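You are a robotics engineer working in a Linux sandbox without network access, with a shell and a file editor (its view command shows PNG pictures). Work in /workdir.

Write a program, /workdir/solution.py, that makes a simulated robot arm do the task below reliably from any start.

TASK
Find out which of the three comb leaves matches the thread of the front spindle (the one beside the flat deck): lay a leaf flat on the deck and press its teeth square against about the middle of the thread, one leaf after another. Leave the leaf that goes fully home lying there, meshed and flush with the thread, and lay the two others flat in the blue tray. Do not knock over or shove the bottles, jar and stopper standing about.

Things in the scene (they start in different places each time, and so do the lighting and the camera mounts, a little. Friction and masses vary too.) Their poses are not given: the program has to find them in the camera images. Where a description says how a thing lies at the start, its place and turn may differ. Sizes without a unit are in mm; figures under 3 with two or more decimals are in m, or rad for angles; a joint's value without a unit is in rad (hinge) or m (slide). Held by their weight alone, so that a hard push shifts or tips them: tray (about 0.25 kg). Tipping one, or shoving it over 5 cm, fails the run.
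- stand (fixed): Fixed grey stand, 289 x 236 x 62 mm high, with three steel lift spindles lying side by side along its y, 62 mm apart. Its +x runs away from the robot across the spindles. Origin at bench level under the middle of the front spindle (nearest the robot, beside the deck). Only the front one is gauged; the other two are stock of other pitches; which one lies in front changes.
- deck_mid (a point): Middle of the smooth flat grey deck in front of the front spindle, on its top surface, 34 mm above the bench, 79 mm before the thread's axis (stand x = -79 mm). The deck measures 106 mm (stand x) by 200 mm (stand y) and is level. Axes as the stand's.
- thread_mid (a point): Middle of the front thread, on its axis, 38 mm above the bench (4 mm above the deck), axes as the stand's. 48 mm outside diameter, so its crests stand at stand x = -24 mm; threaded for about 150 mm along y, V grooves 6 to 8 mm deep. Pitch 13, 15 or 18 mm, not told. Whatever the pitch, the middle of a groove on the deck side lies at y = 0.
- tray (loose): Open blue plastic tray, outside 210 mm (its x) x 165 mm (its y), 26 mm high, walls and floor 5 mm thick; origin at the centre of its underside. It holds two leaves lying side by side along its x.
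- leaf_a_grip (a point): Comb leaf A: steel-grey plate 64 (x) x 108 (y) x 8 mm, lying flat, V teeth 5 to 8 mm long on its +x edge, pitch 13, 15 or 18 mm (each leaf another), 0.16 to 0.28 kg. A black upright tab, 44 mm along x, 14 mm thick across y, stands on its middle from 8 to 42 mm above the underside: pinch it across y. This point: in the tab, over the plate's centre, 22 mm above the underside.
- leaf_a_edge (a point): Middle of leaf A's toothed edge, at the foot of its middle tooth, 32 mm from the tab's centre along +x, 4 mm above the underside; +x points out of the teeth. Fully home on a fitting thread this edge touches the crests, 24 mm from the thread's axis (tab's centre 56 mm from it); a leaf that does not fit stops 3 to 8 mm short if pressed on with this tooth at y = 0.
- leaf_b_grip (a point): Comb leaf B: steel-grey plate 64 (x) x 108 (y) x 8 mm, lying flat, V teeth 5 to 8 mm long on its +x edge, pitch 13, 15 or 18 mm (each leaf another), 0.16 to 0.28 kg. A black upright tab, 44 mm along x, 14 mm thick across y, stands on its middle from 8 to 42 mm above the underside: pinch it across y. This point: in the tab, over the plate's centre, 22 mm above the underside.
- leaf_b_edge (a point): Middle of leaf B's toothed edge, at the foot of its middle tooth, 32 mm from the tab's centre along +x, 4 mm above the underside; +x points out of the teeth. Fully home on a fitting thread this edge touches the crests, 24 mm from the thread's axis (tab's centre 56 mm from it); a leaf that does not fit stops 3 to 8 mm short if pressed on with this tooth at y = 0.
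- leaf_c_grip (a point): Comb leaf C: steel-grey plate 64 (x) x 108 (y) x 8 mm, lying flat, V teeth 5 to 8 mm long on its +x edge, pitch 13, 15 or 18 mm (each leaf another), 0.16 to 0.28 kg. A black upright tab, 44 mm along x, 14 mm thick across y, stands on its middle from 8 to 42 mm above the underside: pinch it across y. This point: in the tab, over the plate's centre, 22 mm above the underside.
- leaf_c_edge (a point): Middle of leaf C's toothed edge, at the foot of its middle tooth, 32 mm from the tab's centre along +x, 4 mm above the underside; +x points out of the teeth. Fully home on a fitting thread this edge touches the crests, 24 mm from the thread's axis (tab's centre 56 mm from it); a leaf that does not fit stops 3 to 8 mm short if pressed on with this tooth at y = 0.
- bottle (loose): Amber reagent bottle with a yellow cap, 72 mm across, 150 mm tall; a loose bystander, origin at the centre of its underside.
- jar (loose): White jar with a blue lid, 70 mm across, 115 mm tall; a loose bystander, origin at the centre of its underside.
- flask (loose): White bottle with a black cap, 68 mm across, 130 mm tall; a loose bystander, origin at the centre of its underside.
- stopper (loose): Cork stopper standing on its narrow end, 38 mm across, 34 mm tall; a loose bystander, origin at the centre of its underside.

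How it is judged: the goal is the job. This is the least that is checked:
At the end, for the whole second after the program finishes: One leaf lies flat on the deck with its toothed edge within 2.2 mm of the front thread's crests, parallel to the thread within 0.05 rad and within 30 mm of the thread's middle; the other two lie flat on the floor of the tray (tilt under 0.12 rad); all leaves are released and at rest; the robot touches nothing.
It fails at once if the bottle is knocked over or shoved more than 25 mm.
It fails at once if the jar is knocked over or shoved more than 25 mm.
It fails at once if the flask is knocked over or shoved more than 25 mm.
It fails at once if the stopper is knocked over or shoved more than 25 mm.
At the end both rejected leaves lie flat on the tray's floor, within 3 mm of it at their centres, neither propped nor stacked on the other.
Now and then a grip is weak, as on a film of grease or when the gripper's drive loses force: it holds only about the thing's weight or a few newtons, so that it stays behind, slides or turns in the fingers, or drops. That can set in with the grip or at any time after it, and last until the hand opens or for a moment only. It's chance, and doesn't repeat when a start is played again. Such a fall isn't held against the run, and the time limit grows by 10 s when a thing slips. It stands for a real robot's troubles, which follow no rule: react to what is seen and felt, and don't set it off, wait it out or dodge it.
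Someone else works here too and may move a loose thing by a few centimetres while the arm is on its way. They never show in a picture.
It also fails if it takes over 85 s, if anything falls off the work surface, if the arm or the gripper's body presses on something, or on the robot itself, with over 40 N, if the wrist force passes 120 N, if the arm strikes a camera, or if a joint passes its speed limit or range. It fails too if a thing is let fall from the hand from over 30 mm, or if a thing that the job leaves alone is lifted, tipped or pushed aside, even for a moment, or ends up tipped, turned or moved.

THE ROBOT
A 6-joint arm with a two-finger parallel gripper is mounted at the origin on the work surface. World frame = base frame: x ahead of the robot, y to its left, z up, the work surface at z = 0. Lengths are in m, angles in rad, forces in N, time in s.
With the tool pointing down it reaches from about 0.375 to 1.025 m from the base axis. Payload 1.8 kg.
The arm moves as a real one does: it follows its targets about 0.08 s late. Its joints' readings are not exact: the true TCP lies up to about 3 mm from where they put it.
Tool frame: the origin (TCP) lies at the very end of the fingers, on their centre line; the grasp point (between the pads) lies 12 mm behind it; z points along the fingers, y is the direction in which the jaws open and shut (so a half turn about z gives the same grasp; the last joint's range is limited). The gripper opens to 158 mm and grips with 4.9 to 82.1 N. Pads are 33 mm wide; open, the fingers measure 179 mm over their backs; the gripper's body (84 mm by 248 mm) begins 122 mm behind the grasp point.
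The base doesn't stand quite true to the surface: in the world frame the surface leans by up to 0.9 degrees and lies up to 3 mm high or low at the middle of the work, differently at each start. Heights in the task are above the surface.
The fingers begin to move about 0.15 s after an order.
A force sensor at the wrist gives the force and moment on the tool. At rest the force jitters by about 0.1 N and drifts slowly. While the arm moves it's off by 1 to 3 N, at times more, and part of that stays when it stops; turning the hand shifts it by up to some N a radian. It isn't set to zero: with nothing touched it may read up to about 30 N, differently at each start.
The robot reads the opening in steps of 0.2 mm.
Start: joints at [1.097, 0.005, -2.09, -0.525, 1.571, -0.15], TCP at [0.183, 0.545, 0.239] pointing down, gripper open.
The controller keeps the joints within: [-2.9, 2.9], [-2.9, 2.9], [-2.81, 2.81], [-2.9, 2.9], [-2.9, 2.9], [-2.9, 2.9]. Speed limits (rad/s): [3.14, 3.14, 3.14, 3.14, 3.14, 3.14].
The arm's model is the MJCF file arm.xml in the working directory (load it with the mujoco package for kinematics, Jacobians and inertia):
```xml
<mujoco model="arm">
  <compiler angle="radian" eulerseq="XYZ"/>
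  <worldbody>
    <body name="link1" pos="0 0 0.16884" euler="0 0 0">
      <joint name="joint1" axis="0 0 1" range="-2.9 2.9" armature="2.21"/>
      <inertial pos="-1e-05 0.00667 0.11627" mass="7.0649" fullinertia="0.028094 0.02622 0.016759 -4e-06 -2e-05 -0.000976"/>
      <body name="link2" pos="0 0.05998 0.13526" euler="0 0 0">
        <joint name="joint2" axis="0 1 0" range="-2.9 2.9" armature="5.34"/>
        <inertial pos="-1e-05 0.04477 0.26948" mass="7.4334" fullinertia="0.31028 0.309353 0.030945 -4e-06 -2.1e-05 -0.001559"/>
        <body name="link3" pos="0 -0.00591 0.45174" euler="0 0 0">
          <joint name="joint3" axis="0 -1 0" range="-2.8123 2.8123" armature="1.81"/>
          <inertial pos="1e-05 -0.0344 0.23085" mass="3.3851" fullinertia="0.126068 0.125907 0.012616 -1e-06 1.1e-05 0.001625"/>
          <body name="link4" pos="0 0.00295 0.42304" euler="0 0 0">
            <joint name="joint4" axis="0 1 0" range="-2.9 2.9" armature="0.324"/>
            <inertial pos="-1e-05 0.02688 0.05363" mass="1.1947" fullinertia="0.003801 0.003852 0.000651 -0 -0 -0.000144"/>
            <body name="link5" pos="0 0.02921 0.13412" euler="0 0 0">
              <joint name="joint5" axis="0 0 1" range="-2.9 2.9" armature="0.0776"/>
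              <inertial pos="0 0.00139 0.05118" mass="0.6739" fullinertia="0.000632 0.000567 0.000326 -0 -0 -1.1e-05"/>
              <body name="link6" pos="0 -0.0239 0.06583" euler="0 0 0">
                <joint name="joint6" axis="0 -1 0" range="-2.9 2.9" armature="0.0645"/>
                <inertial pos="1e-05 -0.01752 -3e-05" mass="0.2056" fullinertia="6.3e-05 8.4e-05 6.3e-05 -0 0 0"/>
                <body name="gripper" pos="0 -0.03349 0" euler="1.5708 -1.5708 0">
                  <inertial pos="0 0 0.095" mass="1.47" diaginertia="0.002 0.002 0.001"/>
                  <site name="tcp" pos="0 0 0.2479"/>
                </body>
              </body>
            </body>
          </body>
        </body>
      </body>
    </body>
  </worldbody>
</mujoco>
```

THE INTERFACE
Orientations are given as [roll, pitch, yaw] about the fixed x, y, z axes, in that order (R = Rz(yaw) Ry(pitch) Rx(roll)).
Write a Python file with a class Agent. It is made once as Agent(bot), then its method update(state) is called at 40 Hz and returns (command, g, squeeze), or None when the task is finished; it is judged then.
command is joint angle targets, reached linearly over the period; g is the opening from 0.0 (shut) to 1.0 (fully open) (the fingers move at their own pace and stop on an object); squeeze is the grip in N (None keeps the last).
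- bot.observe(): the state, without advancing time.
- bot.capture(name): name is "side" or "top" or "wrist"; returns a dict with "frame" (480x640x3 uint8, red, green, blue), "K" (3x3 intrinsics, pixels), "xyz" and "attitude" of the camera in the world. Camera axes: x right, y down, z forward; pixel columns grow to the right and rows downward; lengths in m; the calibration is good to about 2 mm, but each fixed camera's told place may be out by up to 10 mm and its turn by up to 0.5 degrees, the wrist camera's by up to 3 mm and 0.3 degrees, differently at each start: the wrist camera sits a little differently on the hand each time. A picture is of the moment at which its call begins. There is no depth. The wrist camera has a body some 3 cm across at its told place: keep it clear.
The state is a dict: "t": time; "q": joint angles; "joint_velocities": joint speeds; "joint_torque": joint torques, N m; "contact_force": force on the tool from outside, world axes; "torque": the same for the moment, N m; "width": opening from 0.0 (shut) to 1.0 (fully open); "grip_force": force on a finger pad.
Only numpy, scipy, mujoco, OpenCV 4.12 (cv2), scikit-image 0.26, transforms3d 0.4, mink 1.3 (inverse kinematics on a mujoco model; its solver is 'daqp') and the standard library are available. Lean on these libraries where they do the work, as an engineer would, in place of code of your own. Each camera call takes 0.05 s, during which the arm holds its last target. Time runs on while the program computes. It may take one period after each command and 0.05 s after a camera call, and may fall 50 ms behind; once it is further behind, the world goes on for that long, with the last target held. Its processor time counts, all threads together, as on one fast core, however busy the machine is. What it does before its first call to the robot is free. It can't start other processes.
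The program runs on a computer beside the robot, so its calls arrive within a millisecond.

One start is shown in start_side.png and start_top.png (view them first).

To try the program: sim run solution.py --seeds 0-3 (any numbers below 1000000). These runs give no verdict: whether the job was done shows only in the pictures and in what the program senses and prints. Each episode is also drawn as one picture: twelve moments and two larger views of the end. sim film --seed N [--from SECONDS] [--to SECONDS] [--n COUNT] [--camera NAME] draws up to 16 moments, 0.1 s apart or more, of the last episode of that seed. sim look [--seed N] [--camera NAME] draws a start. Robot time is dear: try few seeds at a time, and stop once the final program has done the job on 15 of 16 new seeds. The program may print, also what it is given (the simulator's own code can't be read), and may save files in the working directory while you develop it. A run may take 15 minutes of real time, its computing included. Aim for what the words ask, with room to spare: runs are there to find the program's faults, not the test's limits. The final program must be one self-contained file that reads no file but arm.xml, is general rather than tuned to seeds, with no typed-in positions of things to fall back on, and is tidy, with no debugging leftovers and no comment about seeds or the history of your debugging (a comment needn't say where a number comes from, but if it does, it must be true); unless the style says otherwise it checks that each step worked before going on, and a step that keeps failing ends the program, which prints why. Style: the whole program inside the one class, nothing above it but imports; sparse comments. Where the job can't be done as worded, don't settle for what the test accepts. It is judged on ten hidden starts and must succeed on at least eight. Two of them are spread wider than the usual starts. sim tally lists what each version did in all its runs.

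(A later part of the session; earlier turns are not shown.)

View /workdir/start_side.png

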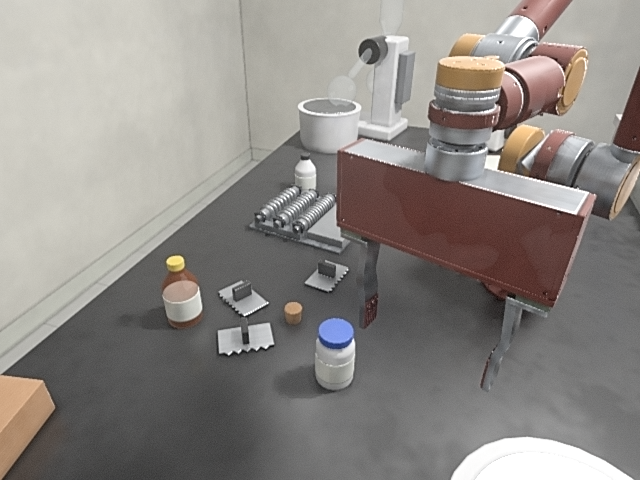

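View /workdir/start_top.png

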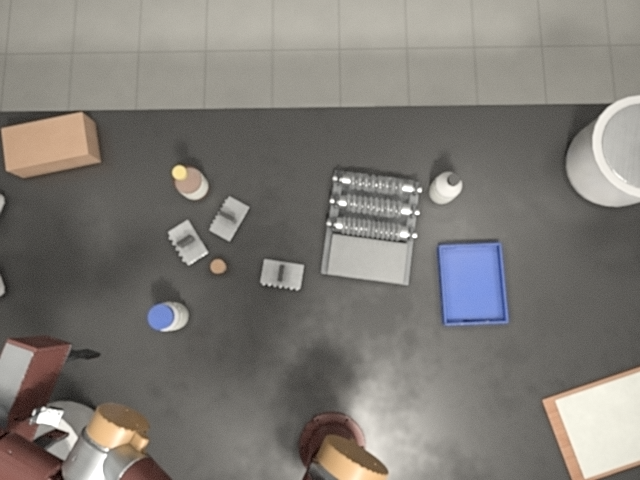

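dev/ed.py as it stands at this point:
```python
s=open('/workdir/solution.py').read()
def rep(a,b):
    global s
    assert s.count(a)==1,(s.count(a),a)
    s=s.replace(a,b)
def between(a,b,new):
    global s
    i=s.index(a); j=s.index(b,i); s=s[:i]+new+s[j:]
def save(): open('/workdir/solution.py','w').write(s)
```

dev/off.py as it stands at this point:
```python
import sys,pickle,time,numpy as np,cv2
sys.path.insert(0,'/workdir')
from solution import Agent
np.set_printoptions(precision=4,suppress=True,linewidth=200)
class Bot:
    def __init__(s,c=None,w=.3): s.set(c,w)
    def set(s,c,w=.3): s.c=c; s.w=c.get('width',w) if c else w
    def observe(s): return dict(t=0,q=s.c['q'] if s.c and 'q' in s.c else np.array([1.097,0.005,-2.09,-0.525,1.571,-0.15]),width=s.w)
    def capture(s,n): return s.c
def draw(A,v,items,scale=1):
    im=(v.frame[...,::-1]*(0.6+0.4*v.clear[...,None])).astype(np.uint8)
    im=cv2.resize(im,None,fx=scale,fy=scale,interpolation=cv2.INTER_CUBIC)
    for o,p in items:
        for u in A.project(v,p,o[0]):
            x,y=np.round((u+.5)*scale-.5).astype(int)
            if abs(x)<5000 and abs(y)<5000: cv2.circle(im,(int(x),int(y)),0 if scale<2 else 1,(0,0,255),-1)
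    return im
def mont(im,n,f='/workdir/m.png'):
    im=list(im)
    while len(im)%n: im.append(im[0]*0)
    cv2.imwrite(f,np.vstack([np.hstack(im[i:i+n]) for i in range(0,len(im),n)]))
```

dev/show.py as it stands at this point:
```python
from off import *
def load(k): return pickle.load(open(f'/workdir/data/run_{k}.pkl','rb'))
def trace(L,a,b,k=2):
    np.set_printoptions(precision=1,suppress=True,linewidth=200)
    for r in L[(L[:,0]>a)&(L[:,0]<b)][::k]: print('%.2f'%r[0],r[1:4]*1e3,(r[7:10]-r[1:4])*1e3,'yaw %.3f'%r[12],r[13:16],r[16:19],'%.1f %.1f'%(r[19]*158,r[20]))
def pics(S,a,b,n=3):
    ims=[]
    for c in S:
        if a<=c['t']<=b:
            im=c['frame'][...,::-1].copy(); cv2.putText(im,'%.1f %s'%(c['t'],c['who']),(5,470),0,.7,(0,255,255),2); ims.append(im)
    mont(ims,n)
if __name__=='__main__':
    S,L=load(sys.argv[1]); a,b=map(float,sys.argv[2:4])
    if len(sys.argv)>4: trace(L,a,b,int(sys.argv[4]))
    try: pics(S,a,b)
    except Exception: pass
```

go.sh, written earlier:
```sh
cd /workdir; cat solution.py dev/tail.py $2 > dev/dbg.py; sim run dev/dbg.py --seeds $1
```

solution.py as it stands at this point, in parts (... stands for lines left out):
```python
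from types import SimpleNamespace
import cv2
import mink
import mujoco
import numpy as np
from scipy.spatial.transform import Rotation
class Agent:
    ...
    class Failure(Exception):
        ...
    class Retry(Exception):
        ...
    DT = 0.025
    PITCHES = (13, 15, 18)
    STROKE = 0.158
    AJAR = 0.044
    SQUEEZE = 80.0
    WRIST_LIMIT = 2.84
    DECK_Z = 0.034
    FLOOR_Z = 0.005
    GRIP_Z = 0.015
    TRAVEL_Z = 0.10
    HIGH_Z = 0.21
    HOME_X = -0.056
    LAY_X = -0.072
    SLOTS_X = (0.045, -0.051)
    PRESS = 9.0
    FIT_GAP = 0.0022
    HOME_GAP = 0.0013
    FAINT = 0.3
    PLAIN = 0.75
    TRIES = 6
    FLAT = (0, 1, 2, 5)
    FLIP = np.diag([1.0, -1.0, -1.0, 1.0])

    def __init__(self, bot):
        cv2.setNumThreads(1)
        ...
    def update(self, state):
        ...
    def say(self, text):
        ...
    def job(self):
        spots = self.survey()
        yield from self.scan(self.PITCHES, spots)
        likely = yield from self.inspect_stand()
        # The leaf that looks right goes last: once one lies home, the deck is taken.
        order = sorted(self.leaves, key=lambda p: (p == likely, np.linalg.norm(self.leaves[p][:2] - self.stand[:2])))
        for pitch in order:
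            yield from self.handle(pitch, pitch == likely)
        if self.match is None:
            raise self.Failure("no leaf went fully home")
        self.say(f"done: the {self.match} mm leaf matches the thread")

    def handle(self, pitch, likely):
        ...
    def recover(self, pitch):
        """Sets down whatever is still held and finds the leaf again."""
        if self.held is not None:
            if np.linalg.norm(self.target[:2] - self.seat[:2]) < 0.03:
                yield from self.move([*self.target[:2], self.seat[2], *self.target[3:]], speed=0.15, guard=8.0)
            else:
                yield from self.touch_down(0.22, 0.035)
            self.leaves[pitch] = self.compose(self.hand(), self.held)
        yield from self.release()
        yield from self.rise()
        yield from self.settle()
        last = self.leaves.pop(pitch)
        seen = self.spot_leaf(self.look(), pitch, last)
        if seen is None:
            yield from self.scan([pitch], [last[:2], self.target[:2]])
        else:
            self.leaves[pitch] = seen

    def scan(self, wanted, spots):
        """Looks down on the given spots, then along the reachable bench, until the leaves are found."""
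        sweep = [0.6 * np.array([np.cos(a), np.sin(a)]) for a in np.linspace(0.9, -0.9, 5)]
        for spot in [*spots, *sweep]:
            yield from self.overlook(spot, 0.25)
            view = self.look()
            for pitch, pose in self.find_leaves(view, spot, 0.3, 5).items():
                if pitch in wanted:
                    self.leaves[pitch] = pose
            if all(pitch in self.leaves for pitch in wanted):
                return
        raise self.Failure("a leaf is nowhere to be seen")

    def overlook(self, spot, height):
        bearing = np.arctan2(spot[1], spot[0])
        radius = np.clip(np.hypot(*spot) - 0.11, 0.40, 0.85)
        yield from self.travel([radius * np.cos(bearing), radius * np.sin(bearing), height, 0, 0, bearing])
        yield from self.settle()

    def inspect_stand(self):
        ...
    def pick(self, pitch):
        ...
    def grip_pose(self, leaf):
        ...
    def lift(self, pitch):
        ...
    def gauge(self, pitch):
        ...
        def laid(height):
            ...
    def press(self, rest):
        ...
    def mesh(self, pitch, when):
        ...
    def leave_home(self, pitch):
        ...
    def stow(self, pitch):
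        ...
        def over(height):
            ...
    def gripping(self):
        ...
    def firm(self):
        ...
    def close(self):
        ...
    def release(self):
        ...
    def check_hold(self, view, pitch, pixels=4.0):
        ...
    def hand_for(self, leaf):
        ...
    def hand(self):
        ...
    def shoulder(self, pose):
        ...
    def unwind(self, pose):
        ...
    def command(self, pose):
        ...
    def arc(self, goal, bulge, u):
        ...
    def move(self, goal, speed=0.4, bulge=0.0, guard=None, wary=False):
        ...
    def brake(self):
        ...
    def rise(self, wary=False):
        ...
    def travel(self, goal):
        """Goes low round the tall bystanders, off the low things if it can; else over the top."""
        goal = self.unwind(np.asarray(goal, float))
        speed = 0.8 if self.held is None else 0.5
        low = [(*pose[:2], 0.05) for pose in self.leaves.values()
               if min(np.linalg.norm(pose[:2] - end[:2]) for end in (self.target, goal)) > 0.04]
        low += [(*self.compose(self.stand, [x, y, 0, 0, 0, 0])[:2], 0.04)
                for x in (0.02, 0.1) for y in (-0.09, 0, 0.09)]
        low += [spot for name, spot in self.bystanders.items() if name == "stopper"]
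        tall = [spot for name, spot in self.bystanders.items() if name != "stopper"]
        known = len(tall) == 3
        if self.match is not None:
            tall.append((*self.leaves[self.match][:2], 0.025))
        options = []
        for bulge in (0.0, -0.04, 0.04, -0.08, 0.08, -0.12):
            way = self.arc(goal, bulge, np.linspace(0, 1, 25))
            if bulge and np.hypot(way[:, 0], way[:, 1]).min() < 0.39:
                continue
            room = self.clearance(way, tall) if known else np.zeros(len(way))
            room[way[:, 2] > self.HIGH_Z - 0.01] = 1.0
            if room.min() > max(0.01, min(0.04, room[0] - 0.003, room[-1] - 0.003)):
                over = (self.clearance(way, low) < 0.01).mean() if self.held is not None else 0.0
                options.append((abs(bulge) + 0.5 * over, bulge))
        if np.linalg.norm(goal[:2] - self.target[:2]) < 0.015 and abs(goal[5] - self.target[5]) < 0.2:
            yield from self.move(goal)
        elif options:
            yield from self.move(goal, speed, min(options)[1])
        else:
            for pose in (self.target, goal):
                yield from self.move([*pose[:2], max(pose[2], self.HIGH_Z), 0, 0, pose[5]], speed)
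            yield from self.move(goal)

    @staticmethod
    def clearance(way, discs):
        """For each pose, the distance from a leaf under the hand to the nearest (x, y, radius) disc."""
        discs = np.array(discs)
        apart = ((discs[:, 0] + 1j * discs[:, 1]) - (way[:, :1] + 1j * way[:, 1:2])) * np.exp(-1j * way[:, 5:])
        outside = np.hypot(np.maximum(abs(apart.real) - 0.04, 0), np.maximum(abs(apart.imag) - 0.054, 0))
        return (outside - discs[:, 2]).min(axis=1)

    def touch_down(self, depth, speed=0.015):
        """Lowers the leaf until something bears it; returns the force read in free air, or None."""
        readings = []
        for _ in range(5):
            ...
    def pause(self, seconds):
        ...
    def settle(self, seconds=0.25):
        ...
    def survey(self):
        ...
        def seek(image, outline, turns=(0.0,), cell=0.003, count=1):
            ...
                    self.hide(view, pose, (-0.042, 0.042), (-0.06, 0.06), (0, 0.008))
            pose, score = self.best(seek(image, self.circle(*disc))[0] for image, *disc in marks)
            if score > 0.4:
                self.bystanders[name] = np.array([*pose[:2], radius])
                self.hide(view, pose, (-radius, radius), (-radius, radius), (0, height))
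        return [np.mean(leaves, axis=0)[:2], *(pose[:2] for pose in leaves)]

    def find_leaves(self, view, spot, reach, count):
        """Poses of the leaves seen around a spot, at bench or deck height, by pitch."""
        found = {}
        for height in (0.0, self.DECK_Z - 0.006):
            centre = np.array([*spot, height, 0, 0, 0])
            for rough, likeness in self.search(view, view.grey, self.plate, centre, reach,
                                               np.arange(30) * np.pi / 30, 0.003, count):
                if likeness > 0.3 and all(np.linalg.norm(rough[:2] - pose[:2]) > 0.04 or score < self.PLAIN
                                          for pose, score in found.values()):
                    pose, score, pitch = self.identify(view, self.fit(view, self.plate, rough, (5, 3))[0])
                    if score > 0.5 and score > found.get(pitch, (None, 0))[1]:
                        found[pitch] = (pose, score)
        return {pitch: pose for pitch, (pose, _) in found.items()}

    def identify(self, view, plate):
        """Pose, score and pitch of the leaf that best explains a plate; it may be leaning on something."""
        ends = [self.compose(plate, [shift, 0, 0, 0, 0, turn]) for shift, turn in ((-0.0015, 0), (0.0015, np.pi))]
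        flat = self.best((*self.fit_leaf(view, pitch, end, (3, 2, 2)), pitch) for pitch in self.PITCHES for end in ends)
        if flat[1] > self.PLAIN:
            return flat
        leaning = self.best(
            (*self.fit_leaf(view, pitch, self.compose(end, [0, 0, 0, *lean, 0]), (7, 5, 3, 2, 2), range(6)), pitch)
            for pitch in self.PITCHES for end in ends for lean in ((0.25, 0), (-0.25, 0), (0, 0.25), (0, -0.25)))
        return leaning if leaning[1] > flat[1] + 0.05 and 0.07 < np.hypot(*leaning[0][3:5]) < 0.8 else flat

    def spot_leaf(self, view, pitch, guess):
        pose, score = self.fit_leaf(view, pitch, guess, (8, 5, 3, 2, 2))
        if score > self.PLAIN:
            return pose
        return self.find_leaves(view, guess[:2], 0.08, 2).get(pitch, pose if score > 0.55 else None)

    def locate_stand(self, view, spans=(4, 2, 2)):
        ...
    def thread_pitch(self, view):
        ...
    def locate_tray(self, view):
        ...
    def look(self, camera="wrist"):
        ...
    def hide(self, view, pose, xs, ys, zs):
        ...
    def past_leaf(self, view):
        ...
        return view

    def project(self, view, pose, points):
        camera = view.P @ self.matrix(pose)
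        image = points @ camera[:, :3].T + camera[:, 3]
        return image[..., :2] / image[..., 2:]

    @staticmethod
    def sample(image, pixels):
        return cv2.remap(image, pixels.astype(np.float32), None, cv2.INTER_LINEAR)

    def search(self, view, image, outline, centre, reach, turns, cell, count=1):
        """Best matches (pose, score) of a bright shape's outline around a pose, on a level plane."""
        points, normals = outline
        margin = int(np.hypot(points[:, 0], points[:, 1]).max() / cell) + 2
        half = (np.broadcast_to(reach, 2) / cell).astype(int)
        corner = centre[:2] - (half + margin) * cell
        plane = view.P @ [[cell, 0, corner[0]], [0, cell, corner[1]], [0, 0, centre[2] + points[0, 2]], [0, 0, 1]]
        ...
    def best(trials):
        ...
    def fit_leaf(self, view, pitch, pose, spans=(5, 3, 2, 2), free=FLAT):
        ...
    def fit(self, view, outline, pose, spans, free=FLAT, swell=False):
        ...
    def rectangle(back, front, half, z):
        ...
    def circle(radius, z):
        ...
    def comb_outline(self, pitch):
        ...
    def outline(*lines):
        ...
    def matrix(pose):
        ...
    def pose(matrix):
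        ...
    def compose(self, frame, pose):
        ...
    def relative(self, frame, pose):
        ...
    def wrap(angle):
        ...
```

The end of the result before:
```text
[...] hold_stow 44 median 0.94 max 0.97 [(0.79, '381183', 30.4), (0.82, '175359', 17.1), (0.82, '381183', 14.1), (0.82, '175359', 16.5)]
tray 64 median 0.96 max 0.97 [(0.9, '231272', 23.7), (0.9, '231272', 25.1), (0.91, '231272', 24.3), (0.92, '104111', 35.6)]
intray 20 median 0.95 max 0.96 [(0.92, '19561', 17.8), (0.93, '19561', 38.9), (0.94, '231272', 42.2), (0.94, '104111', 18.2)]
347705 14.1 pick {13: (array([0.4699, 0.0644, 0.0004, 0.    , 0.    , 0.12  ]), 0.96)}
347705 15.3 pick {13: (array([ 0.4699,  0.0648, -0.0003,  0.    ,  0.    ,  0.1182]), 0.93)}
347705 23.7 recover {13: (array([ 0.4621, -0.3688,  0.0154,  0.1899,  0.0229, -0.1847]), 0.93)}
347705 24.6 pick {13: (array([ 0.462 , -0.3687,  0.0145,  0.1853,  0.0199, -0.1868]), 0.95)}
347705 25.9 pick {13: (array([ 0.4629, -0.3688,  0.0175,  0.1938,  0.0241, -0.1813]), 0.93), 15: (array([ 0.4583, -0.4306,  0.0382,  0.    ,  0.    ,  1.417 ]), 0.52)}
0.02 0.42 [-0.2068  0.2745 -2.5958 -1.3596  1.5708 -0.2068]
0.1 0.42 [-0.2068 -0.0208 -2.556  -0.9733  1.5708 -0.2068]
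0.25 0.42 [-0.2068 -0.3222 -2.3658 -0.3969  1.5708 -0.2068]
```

```bash
cd /workdir; python - <<'E'
import sys; sys.path.insert(0,'dev')
from ed import *
rep("PLAIN = 0.75","FAIR = 0.58\n    PLAIN = 0.82")
between('    def find_leaves(','    def identify(','''    def find_leaves(self, view, spot, reach, count, least=FAIR):
        """Poses of the leaves seen around a spot, at bench or deck height, by pitch."""
        hits = []
        for height in (0.0, self.DECK_Z - 0.006):
            centre = np.array([*spot, height, 0, 0, 0])
            for rough, likeness in self.search(view, view.grey, self.plate, centre, reach,
                                               np.arange(30) * np.pi / 30, 0.003, count):
                explained = [pose for pose, score, _ in hits if score > self.PLAIN]
                if likeness > 0.3 and self.apart(rough, explained):
                    hits.append(self.identify(view, self.fit(view, self.plate, rough, (5, 3))[0]))
        found = {}
        for pose, score, pitch in sorted(hits, key=lambda hit: -hit[1]):
            if score > least and self.apart(pose, found.values()):
                found.setdefault(pitch, pose)
        return found

''')
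rep('''        return self.find_leaves(view, guess[:2], 0.08, 2).get(pitch, pose if score > 0.55 else None)
''','''        found = self.find_leaves(view, guess[:2], 0.08, 2)
        return found.get(pitch, pose if score > 0.5 and self.apart(pose, found.values()) else None)
''')
rep('''    @staticmethod
    def wrap(''','''    @staticmethod
    def apart(pose, others):
        return all(np.linalg.norm(pose[:2] - other[:2]) > 0.04 for other in others)

    @staticmethod
    def wrap(''')
rep('''        low = [(*pose[:2], 0.05) for pose in self.leaves.values()
               if min(np.linalg.norm(pose[:2] - end[:2]) for end in (self.target, goal)) > 0.04]''','''        low = [(*pose[:2], 0.05) for pose in self.leaves.values() if self.apart(pose, (self.target, goal))]''')
rep('''        for spot in [*spots, *sweep]:
            yield from self.overlook(spot, 0.25)
            view = self.look()
            for pitch, pose in self.find_leaves(view, spot, 0.3, 5).items():
                if pitch in wanted:
                    self.leaves[pitch] = pose
''','''        for number, spot in enumerate([*spots, *sweep]):
            yield from self.overlook(spot)
            found = self.find_leaves(self.look(), spot, 0.3, 4, self.FAIR if number else self.PLAIN)
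            for pitch, pose in found.items():
                if pitch in wanted and self.apart(pose, self.leaves.values() if len(wanted) > 1 else []):
                    self.leaves.setdefault(pitch, pose)
''')
rep('''if pitch in wanted and self.apart(pose, self.leaves.values() if len(wanted) > 1 else []):
                    self.leaves.setdefault(pitch, pose)
            if all(pitch in self.leaves for pitch in wanted):''','''self.leaves.setdefault(pitch, pose)
            if len(self.leaves) == len(self.PITCHES):''')
rep("def scan(self, wanted, spots):","def scan(self, spots):")
rep("until the leaves are found","until no leaf is missing")
rep("self.scan(self.PITCHES, spots)","self.scan(spots)")
rep("self.scan([pitch], [last[:2], self.target[:2]])","self.scan([last[:2], self.target[:2]])")
rep("def overlook(self, spot, height):","def overlook(self, spot):")
rep("np.sin(bearing), height, 0, 0, bearing]","np.sin(bearing), 0.25, 0, 0, bearing]")
save()
E
python - <<'E'
import sys; sys.path.insert(0,'/workdir/dev')
from off import *
for z in (.02,.05,.1,.25):
  A=Agent(Bot())
  for u in range(100): A.command(A.target*.9+.1*np.array([.45,0,z,0,0,0]))
  for r in np.arange(.45,.2,-.005):
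    for _ in range(3): A.command(np.array([r,0,z,0,0,0]))
    A.state['q']=A.q
    if np.abs(A.hand()-A.target).max()>.001: break
  print(z,r,A.q,A.hand())
E
cat >> dev/tail.py <<'E'
    def grip_pose(s,leaf):
        g=super().grip_pose(leaf)
        if abs(s.wrap(g[5]-leaf[5]))>.03 or g[2]-leaf[2]>.02: s.say(f'  grip off {s.wrap(g[5]-leaf[5]):.2f} h {g[2]-leaf[2]:.3f} r {np.hypot(*g[:2]):.2f}')
        return g
E
bash dev/go.sh 21; bash dev/go.sh 28;  bash dev/go.sh 53; bash dev/go.sh 55-56
```

```text
0.02 0.36499999999999994 [-0.2368  0.2216 -2.7823 -1.4324  1.5706 -0.2368] [0.3673 0.     0.0203 0.     0.0008 0.    ]
0.05 0.3549999999999999 [-0.2419  0.0174 -2.7823 -1.2273  1.5705 -0.2419] [0.3596 0.     0.0516 0.0001 0.0017 0.    ]
0.1 0.3299999999999999 [-0.2626 -0.3471 -2.7823 -0.8635  1.5706 -0.2626] [0.332  0.     0.1016 0.0001 0.0009 0.    ]
0.25 0.2049999999999998 [-0.4341 -1.2269 -2.5618  0.2359  1.5708 -0.4341] [ 0.205 -0.     0.25  -0.    -0.    -0.   ]
seed 21: ran (67.46 s, 0.93 s of it while the program computed)
  peaks (forces smoothed over 0.04 s; joint_speed as a share of its limit): {'wrist_N': 14.99, 'joint_speed': 0.82}
  printed:
      3.1 s  the thread looks like 18 mm
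      3.1 s    grip off -0.10 h 0.015 r 0.64
      5.3 s    grip off -0.09 h 0.015 r 0.64
     14.5 s  15 mm leaf pressed: 5.8 mm short, -1.0 mm along, 0.007 rad
     19.7 s  15 mm leaf in the tray at 46, -1, 5 mm, 0.01 rad
     25.0 s  13 mm leaf: the grip went weak
     28.6 s  13 mm leaf: the grip went weak
     40.5 s  13 mm leaf pressed: 3.0 mm short, -1.5 mm along, 0.010 rad
     46.2 s  13 mm leaf in the tray at -50, -1, 5 mm, 0.00 rad
     55.6 s  18 mm leaf pressed: 1.6 mm short, 1.7 mm along, 0.005 rad
     56.6 s  18 mm leaf let go: 1.7 mm short, 1.9 mm along, 0.000 rad
     56.6 s  18 mm leaf: it did not stay home
     64.7 s  18 mm leaf pressed: -0.5 mm short, 1.7 mm along, 0.002 rad
     65.7 s  18 mm leaf let go: -0.3 mm short, 1.8 mm along, 0.005 rad
     66.1 s  done: the 18 mm leaf matches the thread
    saved 514034 by ['bottle', 'jar', 'stopper', 'flask']
seed 21 drawn, picture: /workdir/pics/film_17_21.png
1 run
seed 28: ran (58.68 s, 1.82 s of it while the program computed)
  peaks (forces smoothed over 0.04 s; joint_speed as a share of its limit): {'wrist_N': 21.84, 'joint_speed': 0.82}
  printed:
      2.7 s  the thread looks like 18 mm
     12.0 s  13 mm leaf pressed: 4.1 mm short, 0.3 mm along, -0.006 rad
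     17.6 s  13 mm leaf in the tray at 46, -1, 3 mm, -0.00 rad
     27.1 s  15 mm leaf pressed: 5.3 mm short, 0.6 mm along, -0.011 rad
     33.0 s  15 mm leaf in the tray at -50, -1, 2 mm, -0.01 rad
     42.8 s  18 mm leaf pressed: 4.4 mm short, 1.3 mm along, -0.004 rad
     42.8 s  18 mm leaf: it shifted in the fingers
     46.9 s  18 mm leaf: the grip went weak
     56.0 s  18 mm leaf pressed: 0.2 mm short, 1.1 mm along, 0.002 rad
     57.0 s  18 mm leaf let go: 0.5 mm short, 1.1 mm along, 0.001 rad
     57.3 s  done: the 18 mm leaf matches the thread
    saved 206169 by ['bottle', 'jar', 'stopper', 'flask']
seed 28 drawn, picture: /workdir/pics/film_18_28.png
1 run
seed 53: ran (45.24 s, 0.87 s of it while the program computed)
  peaks (forces smoothed over 0.04 s; joint_speed as a share of its limit): {'wrist_N': 14.78, 'joint_speed': 0.8}
  printed:
      3.5 s  the thread looks like 13 mm
     11.7 s  18 mm leaf pressed: 6.0 mm short, -0.2 mm along, -0.001 rad
     17.1 s  18 mm leaf in the tray at 46, -1, 4 mm, 0.00 rad
     27.6 s  15 mm leaf pressed: 4.6 mm short, 1.1 mm along, 0.001 rad
     33.4 s  15 mm leaf in the tray at -51, -1, 5 mm, 0.00 rad
     42.5 s  13 mm leaf pressed: 0.1 mm short, -0.2 mm along, -0.003 rad
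     43.5 s  13 mm leaf let go: -0.2 mm short, -0.0 mm along, -0.003 rad
     43.9 s  done: the 13 mm leaf matches the thread
    saved 253156 by ['bottle', 'jar', 'stopper', 'flask']
seed 53 drawn, picture: /workdir/pics/film_19_53.png
1 run
seed 55: ran (53.63 s, 0.8 s of it while the program computed)
  peaks (forces smoothed over 0.04 s; joint_speed as a share of its limit): {'wrist_N': 17.25, 'joint_speed': 0.82}; upsets: ['leaf_a was moved 21 mm at 4.4 s']
  printed:
      3.1 s  the thread looks like 18 mm
      3.1 s    grip off -0.22 h 0.015 r 0.63
      5.3 s    grip off -0.21 h 0.015 r 0.62
     11.7 s  15 mm leaf: the grip gave way in the press
     19.3 s  15 mm leaf pressed: 4.8 mm short, -1.0 mm along, -0.001 rad
     24.9 s  15 mm leaf in the tray at 45, -1, 4 mm, 0.00 rad
     35.0 s  13 mm leaf pressed: 4.2 mm short, -0.5 mm along, -0.002 rad
     40.1 s  13 mm leaf in the tray at -51, -1, 5 mm, 0.00 rad
     50.9 s  18 mm leaf pressed: 0.3 mm short, 1.5 mm along, -0.002 rad
     51.9 s  18 mm leaf let go: 0.2 mm short, 1.6 mm along, -0.006 rad
     52.3 s  done: the 18 mm leaf matches the thread
    saved 352810 by ['bottle', 'jar', 'stopper', 'flask']
seed 56: ran (48.63 s, 0.53 s of it while the program computed)
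  peaks (forces smoothed over 0.04 s; joint_speed as a share of its limit): {'wrist_N': 14.74, 'joint_speed': 0.82}
  printed:
      3.0 s  the thread looks like 18 mm
      3.0 s    grip off 0.00 h 0.026 r 0.68
      4.6 s    grip off 0.00 h 0.026 r 0.67
     12.4 s  13 mm leaf pressed: 3.8 mm short, -1.2 mm along, -0.011 rad
     17.7 s  13 mm leaf in the tray at 46, -1, 5 mm, -0.01 rad
     30.7 s  15 mm leaf pressed: 4.9 mm short, -0.7 mm along, -0.001 rad
     36.1 s  15 mm leaf in the tray at -51, -1, 4 mm, -0.01 rad
     45.9 s  18 mm leaf pressed: 0.8 mm short, 1.7 mm along, -0.000 rad
     46.9 s  18 mm leaf let go: 0.2 mm short, 1.8 mm along, -0.006 rad
     47.3 s  done: the 18 mm leaf matches the thread
    saved 172307 by ['bottle', 'jar', 'stopper', 'flask']
seed 55 drawn, picture: /workdir/pics/film_21_55.png
seed 56 drawn, picture: /workdir/pics/film_21_56.png
2 run
```

```bash
cd /workdir; python dev/show.py 514034 53.0 56.0 4; echo;  python dev/show.py 206169 41 43 4; python - <<'E'
import sys; sys.path.insert(0,'dev')
from show import *
ims=[]
for k,n in ((514034,5),(172307,2),(352810,2)):
  S,L=load(k)
  for c in [c for c in S if c['who']=='mesh'][-n:]:
    im=cv2.resize(c['frame'][170:300,230:450,::-1],None,fx=2.9,fy=2.9,interpolation=cv2.INTER_CUBIC); cv2.putText(im,'%.1f'%c['t'],(5,25),0,.7,(0,255,255),2); ims.append(im)
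mont(ims,3)
E
```

View /workdir/m.png

```text
53.02 [ 561.6 -120.5   55.2] [-0.6 -0.3  0.1] yaw -0.164 [-2.5  2.2 -2. ] [-0.1 -0.1 -0. ] 13.8 79.8
53.12 [ 562.3 -120.6   53.7] [-0.6 -0.3  1.9] yaw -0.164 [-2.5  2.5 -1.6] [-0.1 -0.   0. ] 13.8 79.8
53.23 [ 562.3 -120.6   53.7] [-0.4 -0.7  0.7] yaw -0.164 [-2.6  2.  -2.2] [-0.2 -0.1  0. ] 13.8 79.8
53.33 [ 562.3 -120.6   52.6] [-0.3 -0.2  1.5] yaw -0.164 [-2.3  2.3 -2.2] [-0.1 -0.1 -0. ] 13.8 79.8
53.42 [ 562.3 -120.6   51.1] [-0.  -0.6  2.1] yaw -0.164 [-2.   2.4 -2.4] [-0.1 -0.1  0. ] 13.8 79.8
53.52 [ 562.3 -120.6   49.6] [-0.3 -0.5  1.5] yaw -0.164 [-2.3  2.2 -2.4] [-0.1 -0.1  0. ] 13.8 79.8
53.62 [ 562.3 -120.6   48.1] [ 0.3 -0.6  1.7] yaw -0.164 [-2.2  2.6 -2.1] [-0.1 -0.1 -0. ] 13.8 79.8
53.73 [ 563.4 -120.7   49.2] [ 0.2 -1.2  0. ] yaw -0.164 [-2.3  2.3  1.8] [-0.2  0.1 -0. ] 13.8 79.8
53.83 [ 564.8 -120.8   49.2] [-1.4 -0.9 -0.1] yaw -0.164 [-2.8  2.9  1.6] [-0.3  0.1  0. ] 13.8 79.8
53.92 [ 566.2 -120.9   49.2] [-2.2 -1.1  0. ] yaw -0.164 [-3.4  2.8  0.8] [-0.2  0.3 -0. ] 13.8 79.8
54.02 [ 567.6 -121.    49.1] [-2.  -1.6  0.1] yaw -0.164 [-2.9  2.6  0.8] [-0.2  0.2 -0. ] 13.8 79.8
54.12 [ 569.  -121.2   49.1] [-1.8 -1.8  0.2] yaw -0.164 [-3.   2.1  0.2] [-0.2  0.2 -0. ] 13.8 79.8
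54.23 [ 570.3 -121.4   49. ] [-1.5 -1.3  0.2] yaw -0.164 [-3.3  2.1  0.7] [-0.3  0.2 -0. ] 13.8 79.8
54.33 [ 571.7 -121.7   48.9] [-1.4 -0.8  0.2] yaw -0.164 [-3.   2.1  1.2] [-0.3  0.2 -0. ] 13.8 79.8
54.42 [ 573.1 -122.    49. ] [-1.2 -0.3  0.1] yaw -0.163 [-2.6  1.9  1.4] [-0.3  0.3 -0. ] 13.8 79.8
54.52 [ 574.5 -122.3   49.1] [-1.2  0.1  0. ] yaw -0.163 [-3.2  1.8  1.3] [-0.3  0.3 -0. ] 13.8 79.8
54.62 [ 575.8 -122.6   49.1] [-1.2  0.3  0. ] yaw -0.163 [-3.2  2.3  1.3] [-0.2  0.3 -0. ] 13.8 79.8
54.73 [ 577.1 -122.7   49.1] [-1.3  0.3 -0.1] yaw -0.162 [-5.5  3.7  4.3] [0. 1. 0.] 13.8 79.9
54.83 [ 577.7 -122.3   49.2] [-1.5  0.2 -0.5] yaw -0.162 [-9.1  5.1  8.7] [0.3 2.2 0. ] 13.8 79.9
54.92 [ 578.2 -122.    49.3] [-1.6  0.2 -0.6] yaw -0.161 [-8.3  4.4  7.4] [0.1 1.9 0. ] 13.8 79.9
55.02 [ 578.8 -121.7   49.4] [-1.7  0.4 -0.6] yaw -0.162 [-7.6  4.1  6.5] [0.1 1.7 0. ] 13.8 79.9
55.12 [ 579.2 -121.3   49.4] [-1.9  0.2 -0.7] yaw -0.162 [-10.1   4.6   8.7] [0.2 2.4 0. ] 13.8 79.9
55.23 [ 579.3 -121.1   49.5] [-2.  -0.1 -0.8] yaw -0.162 [-10.5   4.4   9. ] [0.  2.5 0. ] 13.8 79.9
55.33 [ 579.4 -120.9   49.5] [-2.2 -0.2 -0.8] yaw -0.162 [-10.6   3.8   8.8] [-0.1  2.5  0. ] 13.8 79.9
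55.42 [ 579.5 -120.8   49.4] [-2.2 -0.3 -0.9] yaw -0.162 [-10.8   3.6   9. ] [-0.1  2.6  0. ] 13.8 79.9
55.52 [ 579.5 -120.7   49.4] [-2.2 -0.4 -0.9] yaw -0.162 [-11.    3.7   9.3] [-0.1  2.7  0. ] 13.8 79.9
55.62 [ 579.5 -120.7   49.4] [-2.2 -0.4 -0.9] yaw -0.162 [-11.2   3.8   9.3] [-0.2  2.7  0. ] 13.8 79.9
55.77 [ 579.5 -120.7   49.4] [-2.2 -0.4 -0.9] yaw -0.162 [-11.2   3.8   9.3] [-0.2  2.7  0. ] 13.8 79.9
55.88 [ 579.5 -120.7   49.4] [-0.7  1.3 -0.9] yaw -0.162 [-1.5  3.3 -1.1] [ 0.1 -0.2  0. ] 20.2 0.0
55.98 [ 579.5 -120.7   49.9] [-0.2  0.7 -0.9] yaw -0.162 [-2.1  1.8 -0.4] [-0.2 -0.1  0. ] 39.9 0.0

41.01 [563.   51.9  46.3] [-2.   0.3 -0.1] yaw -0.185 [-5.8  1.4  9.5] [-0.1  0.   0. ] 13.8 80.0
41.11 [564.3  51.7  46.3] [-1.9  0.7 -0. ] yaw -0.185 [-4.4  2.   6.4] [-0.1 -0.2 -0. ] 13.8 80.0
41.21 [565.7  51.3  46.2] [-1.6  0.8  0.1] yaw -0.185 [-4.6  1.8  6.8] [-0.1 -0.1 -0. ] 13.8 80.0
41.31 [567.1  51.1  46.2] [-1.3  1.   0.1] yaw -0.185 [-4.7  1.9  7. ] [-0.1 -0.1 -0. ] 13.8 80.0
41.41 [568.4  50.9  46.2] [-1.2  1.1  0.1] yaw -0.184 [-4.6  2.1  7.4] [-0.1 -0.1 -0. ] 13.8 80.0
41.51 [569.8  50.5  46.3] [-1.2  1.3  0.1] yaw -0.184 [-4.7  1.7  7.4] [-0.1 -0.1 -0. ] 13.8 80.0
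41.61 [571.2  50.4  46.3] [-1.2  1.2  0. ] yaw -0.184 [-4.6  2.1  7.3] [ 0.  -0.1 -0. ] 13.8 80.0
41.71 [572.6  50.1  46.4] [-1.2  0.9  0. ] yaw -0.184 [-4.8  1.7  7.7] [-0.  -0.1 -0. ] 13.8 80.0
41.81 [574.   49.9  46.4] [-1.2  0.6 -0.1] yaw -0.185 [-4.6  2.1  7.6] [-0.  -0.1 -0. ] 13.8 80.0
41.91 [575.3  49.7  46.5] [-1.3  0.5 -0. ] yaw -0.185 [-4.9  2.   7.5] [-0.  -0.1 -0. ] 13.8 80.0
42.01 [576.7  49.4  46.5] [-1.3  0.5 -0.1] yaw -0.185 [-6.5  2.4  9.1] [ 0.1  0.3 -0. ] 13.8 80.0
42.11 [577.3  49.5  46.6] [-1.2  1.1 -0.2] yaw -0.185 [-12.5   3.8  16.3] [ 0.4  1.9 -0.1] 13.8 80.0
42.21 [577.1  49.6  46.9] [-1.   0.9 -0.5] yaw -0.185 [-14.7   3.8  18.3] [ 0.4  2.4 -0.1] 13.8 80.0
42.31 [576.9  49.7  47.2] [-0.8  0.9 -0.9] yaw -0.185 [-14.    3.6  18.3] [ 0.4  2.2 -0. ] 13.8 80.0
42.41 [576.8  49.8  47.6] [-0.6  0.8 -1.2] yaw -0.185 [-13.7   3.7  18.2] [ 0.4  2.1 -0.1] 13.8 80.0
42.51 [576.7  49.9  47.9] [-0.5  0.6 -1.6] yaw -0.185 [-13.    3.7  18.4] [ 0.4  1.9 -0.1] 13.8 80.0
42.61 [576.7  50.   48.3] [-0.6  0.5 -1.9] yaw -0.185 [-12.4   3.5  18.4] [ 0.4  1.8 -0.1] 13.8 80.0
42.71 [576.9  50.2  48.7] [-0.8  0.4 -2.4] yaw -0.185 [-11.7   3.6  18. ] [ 0.4  1.5 -0.1] 13.8 80.0
42.81 [577.1  50.2  49.1] [-0.9  0.3 -2.7] yaw -0.185 [-12.6   3.7  19.3] [ 0.4  1.8 -0.1] 13.8 80.0
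42.96 [577.1  50.2  47.1] [-0.9  0.3 -0.7] yaw -0.185 [-13.1   3.7  20. ] [ 0.4  1.9 -0. ] 13.8 80.0
```

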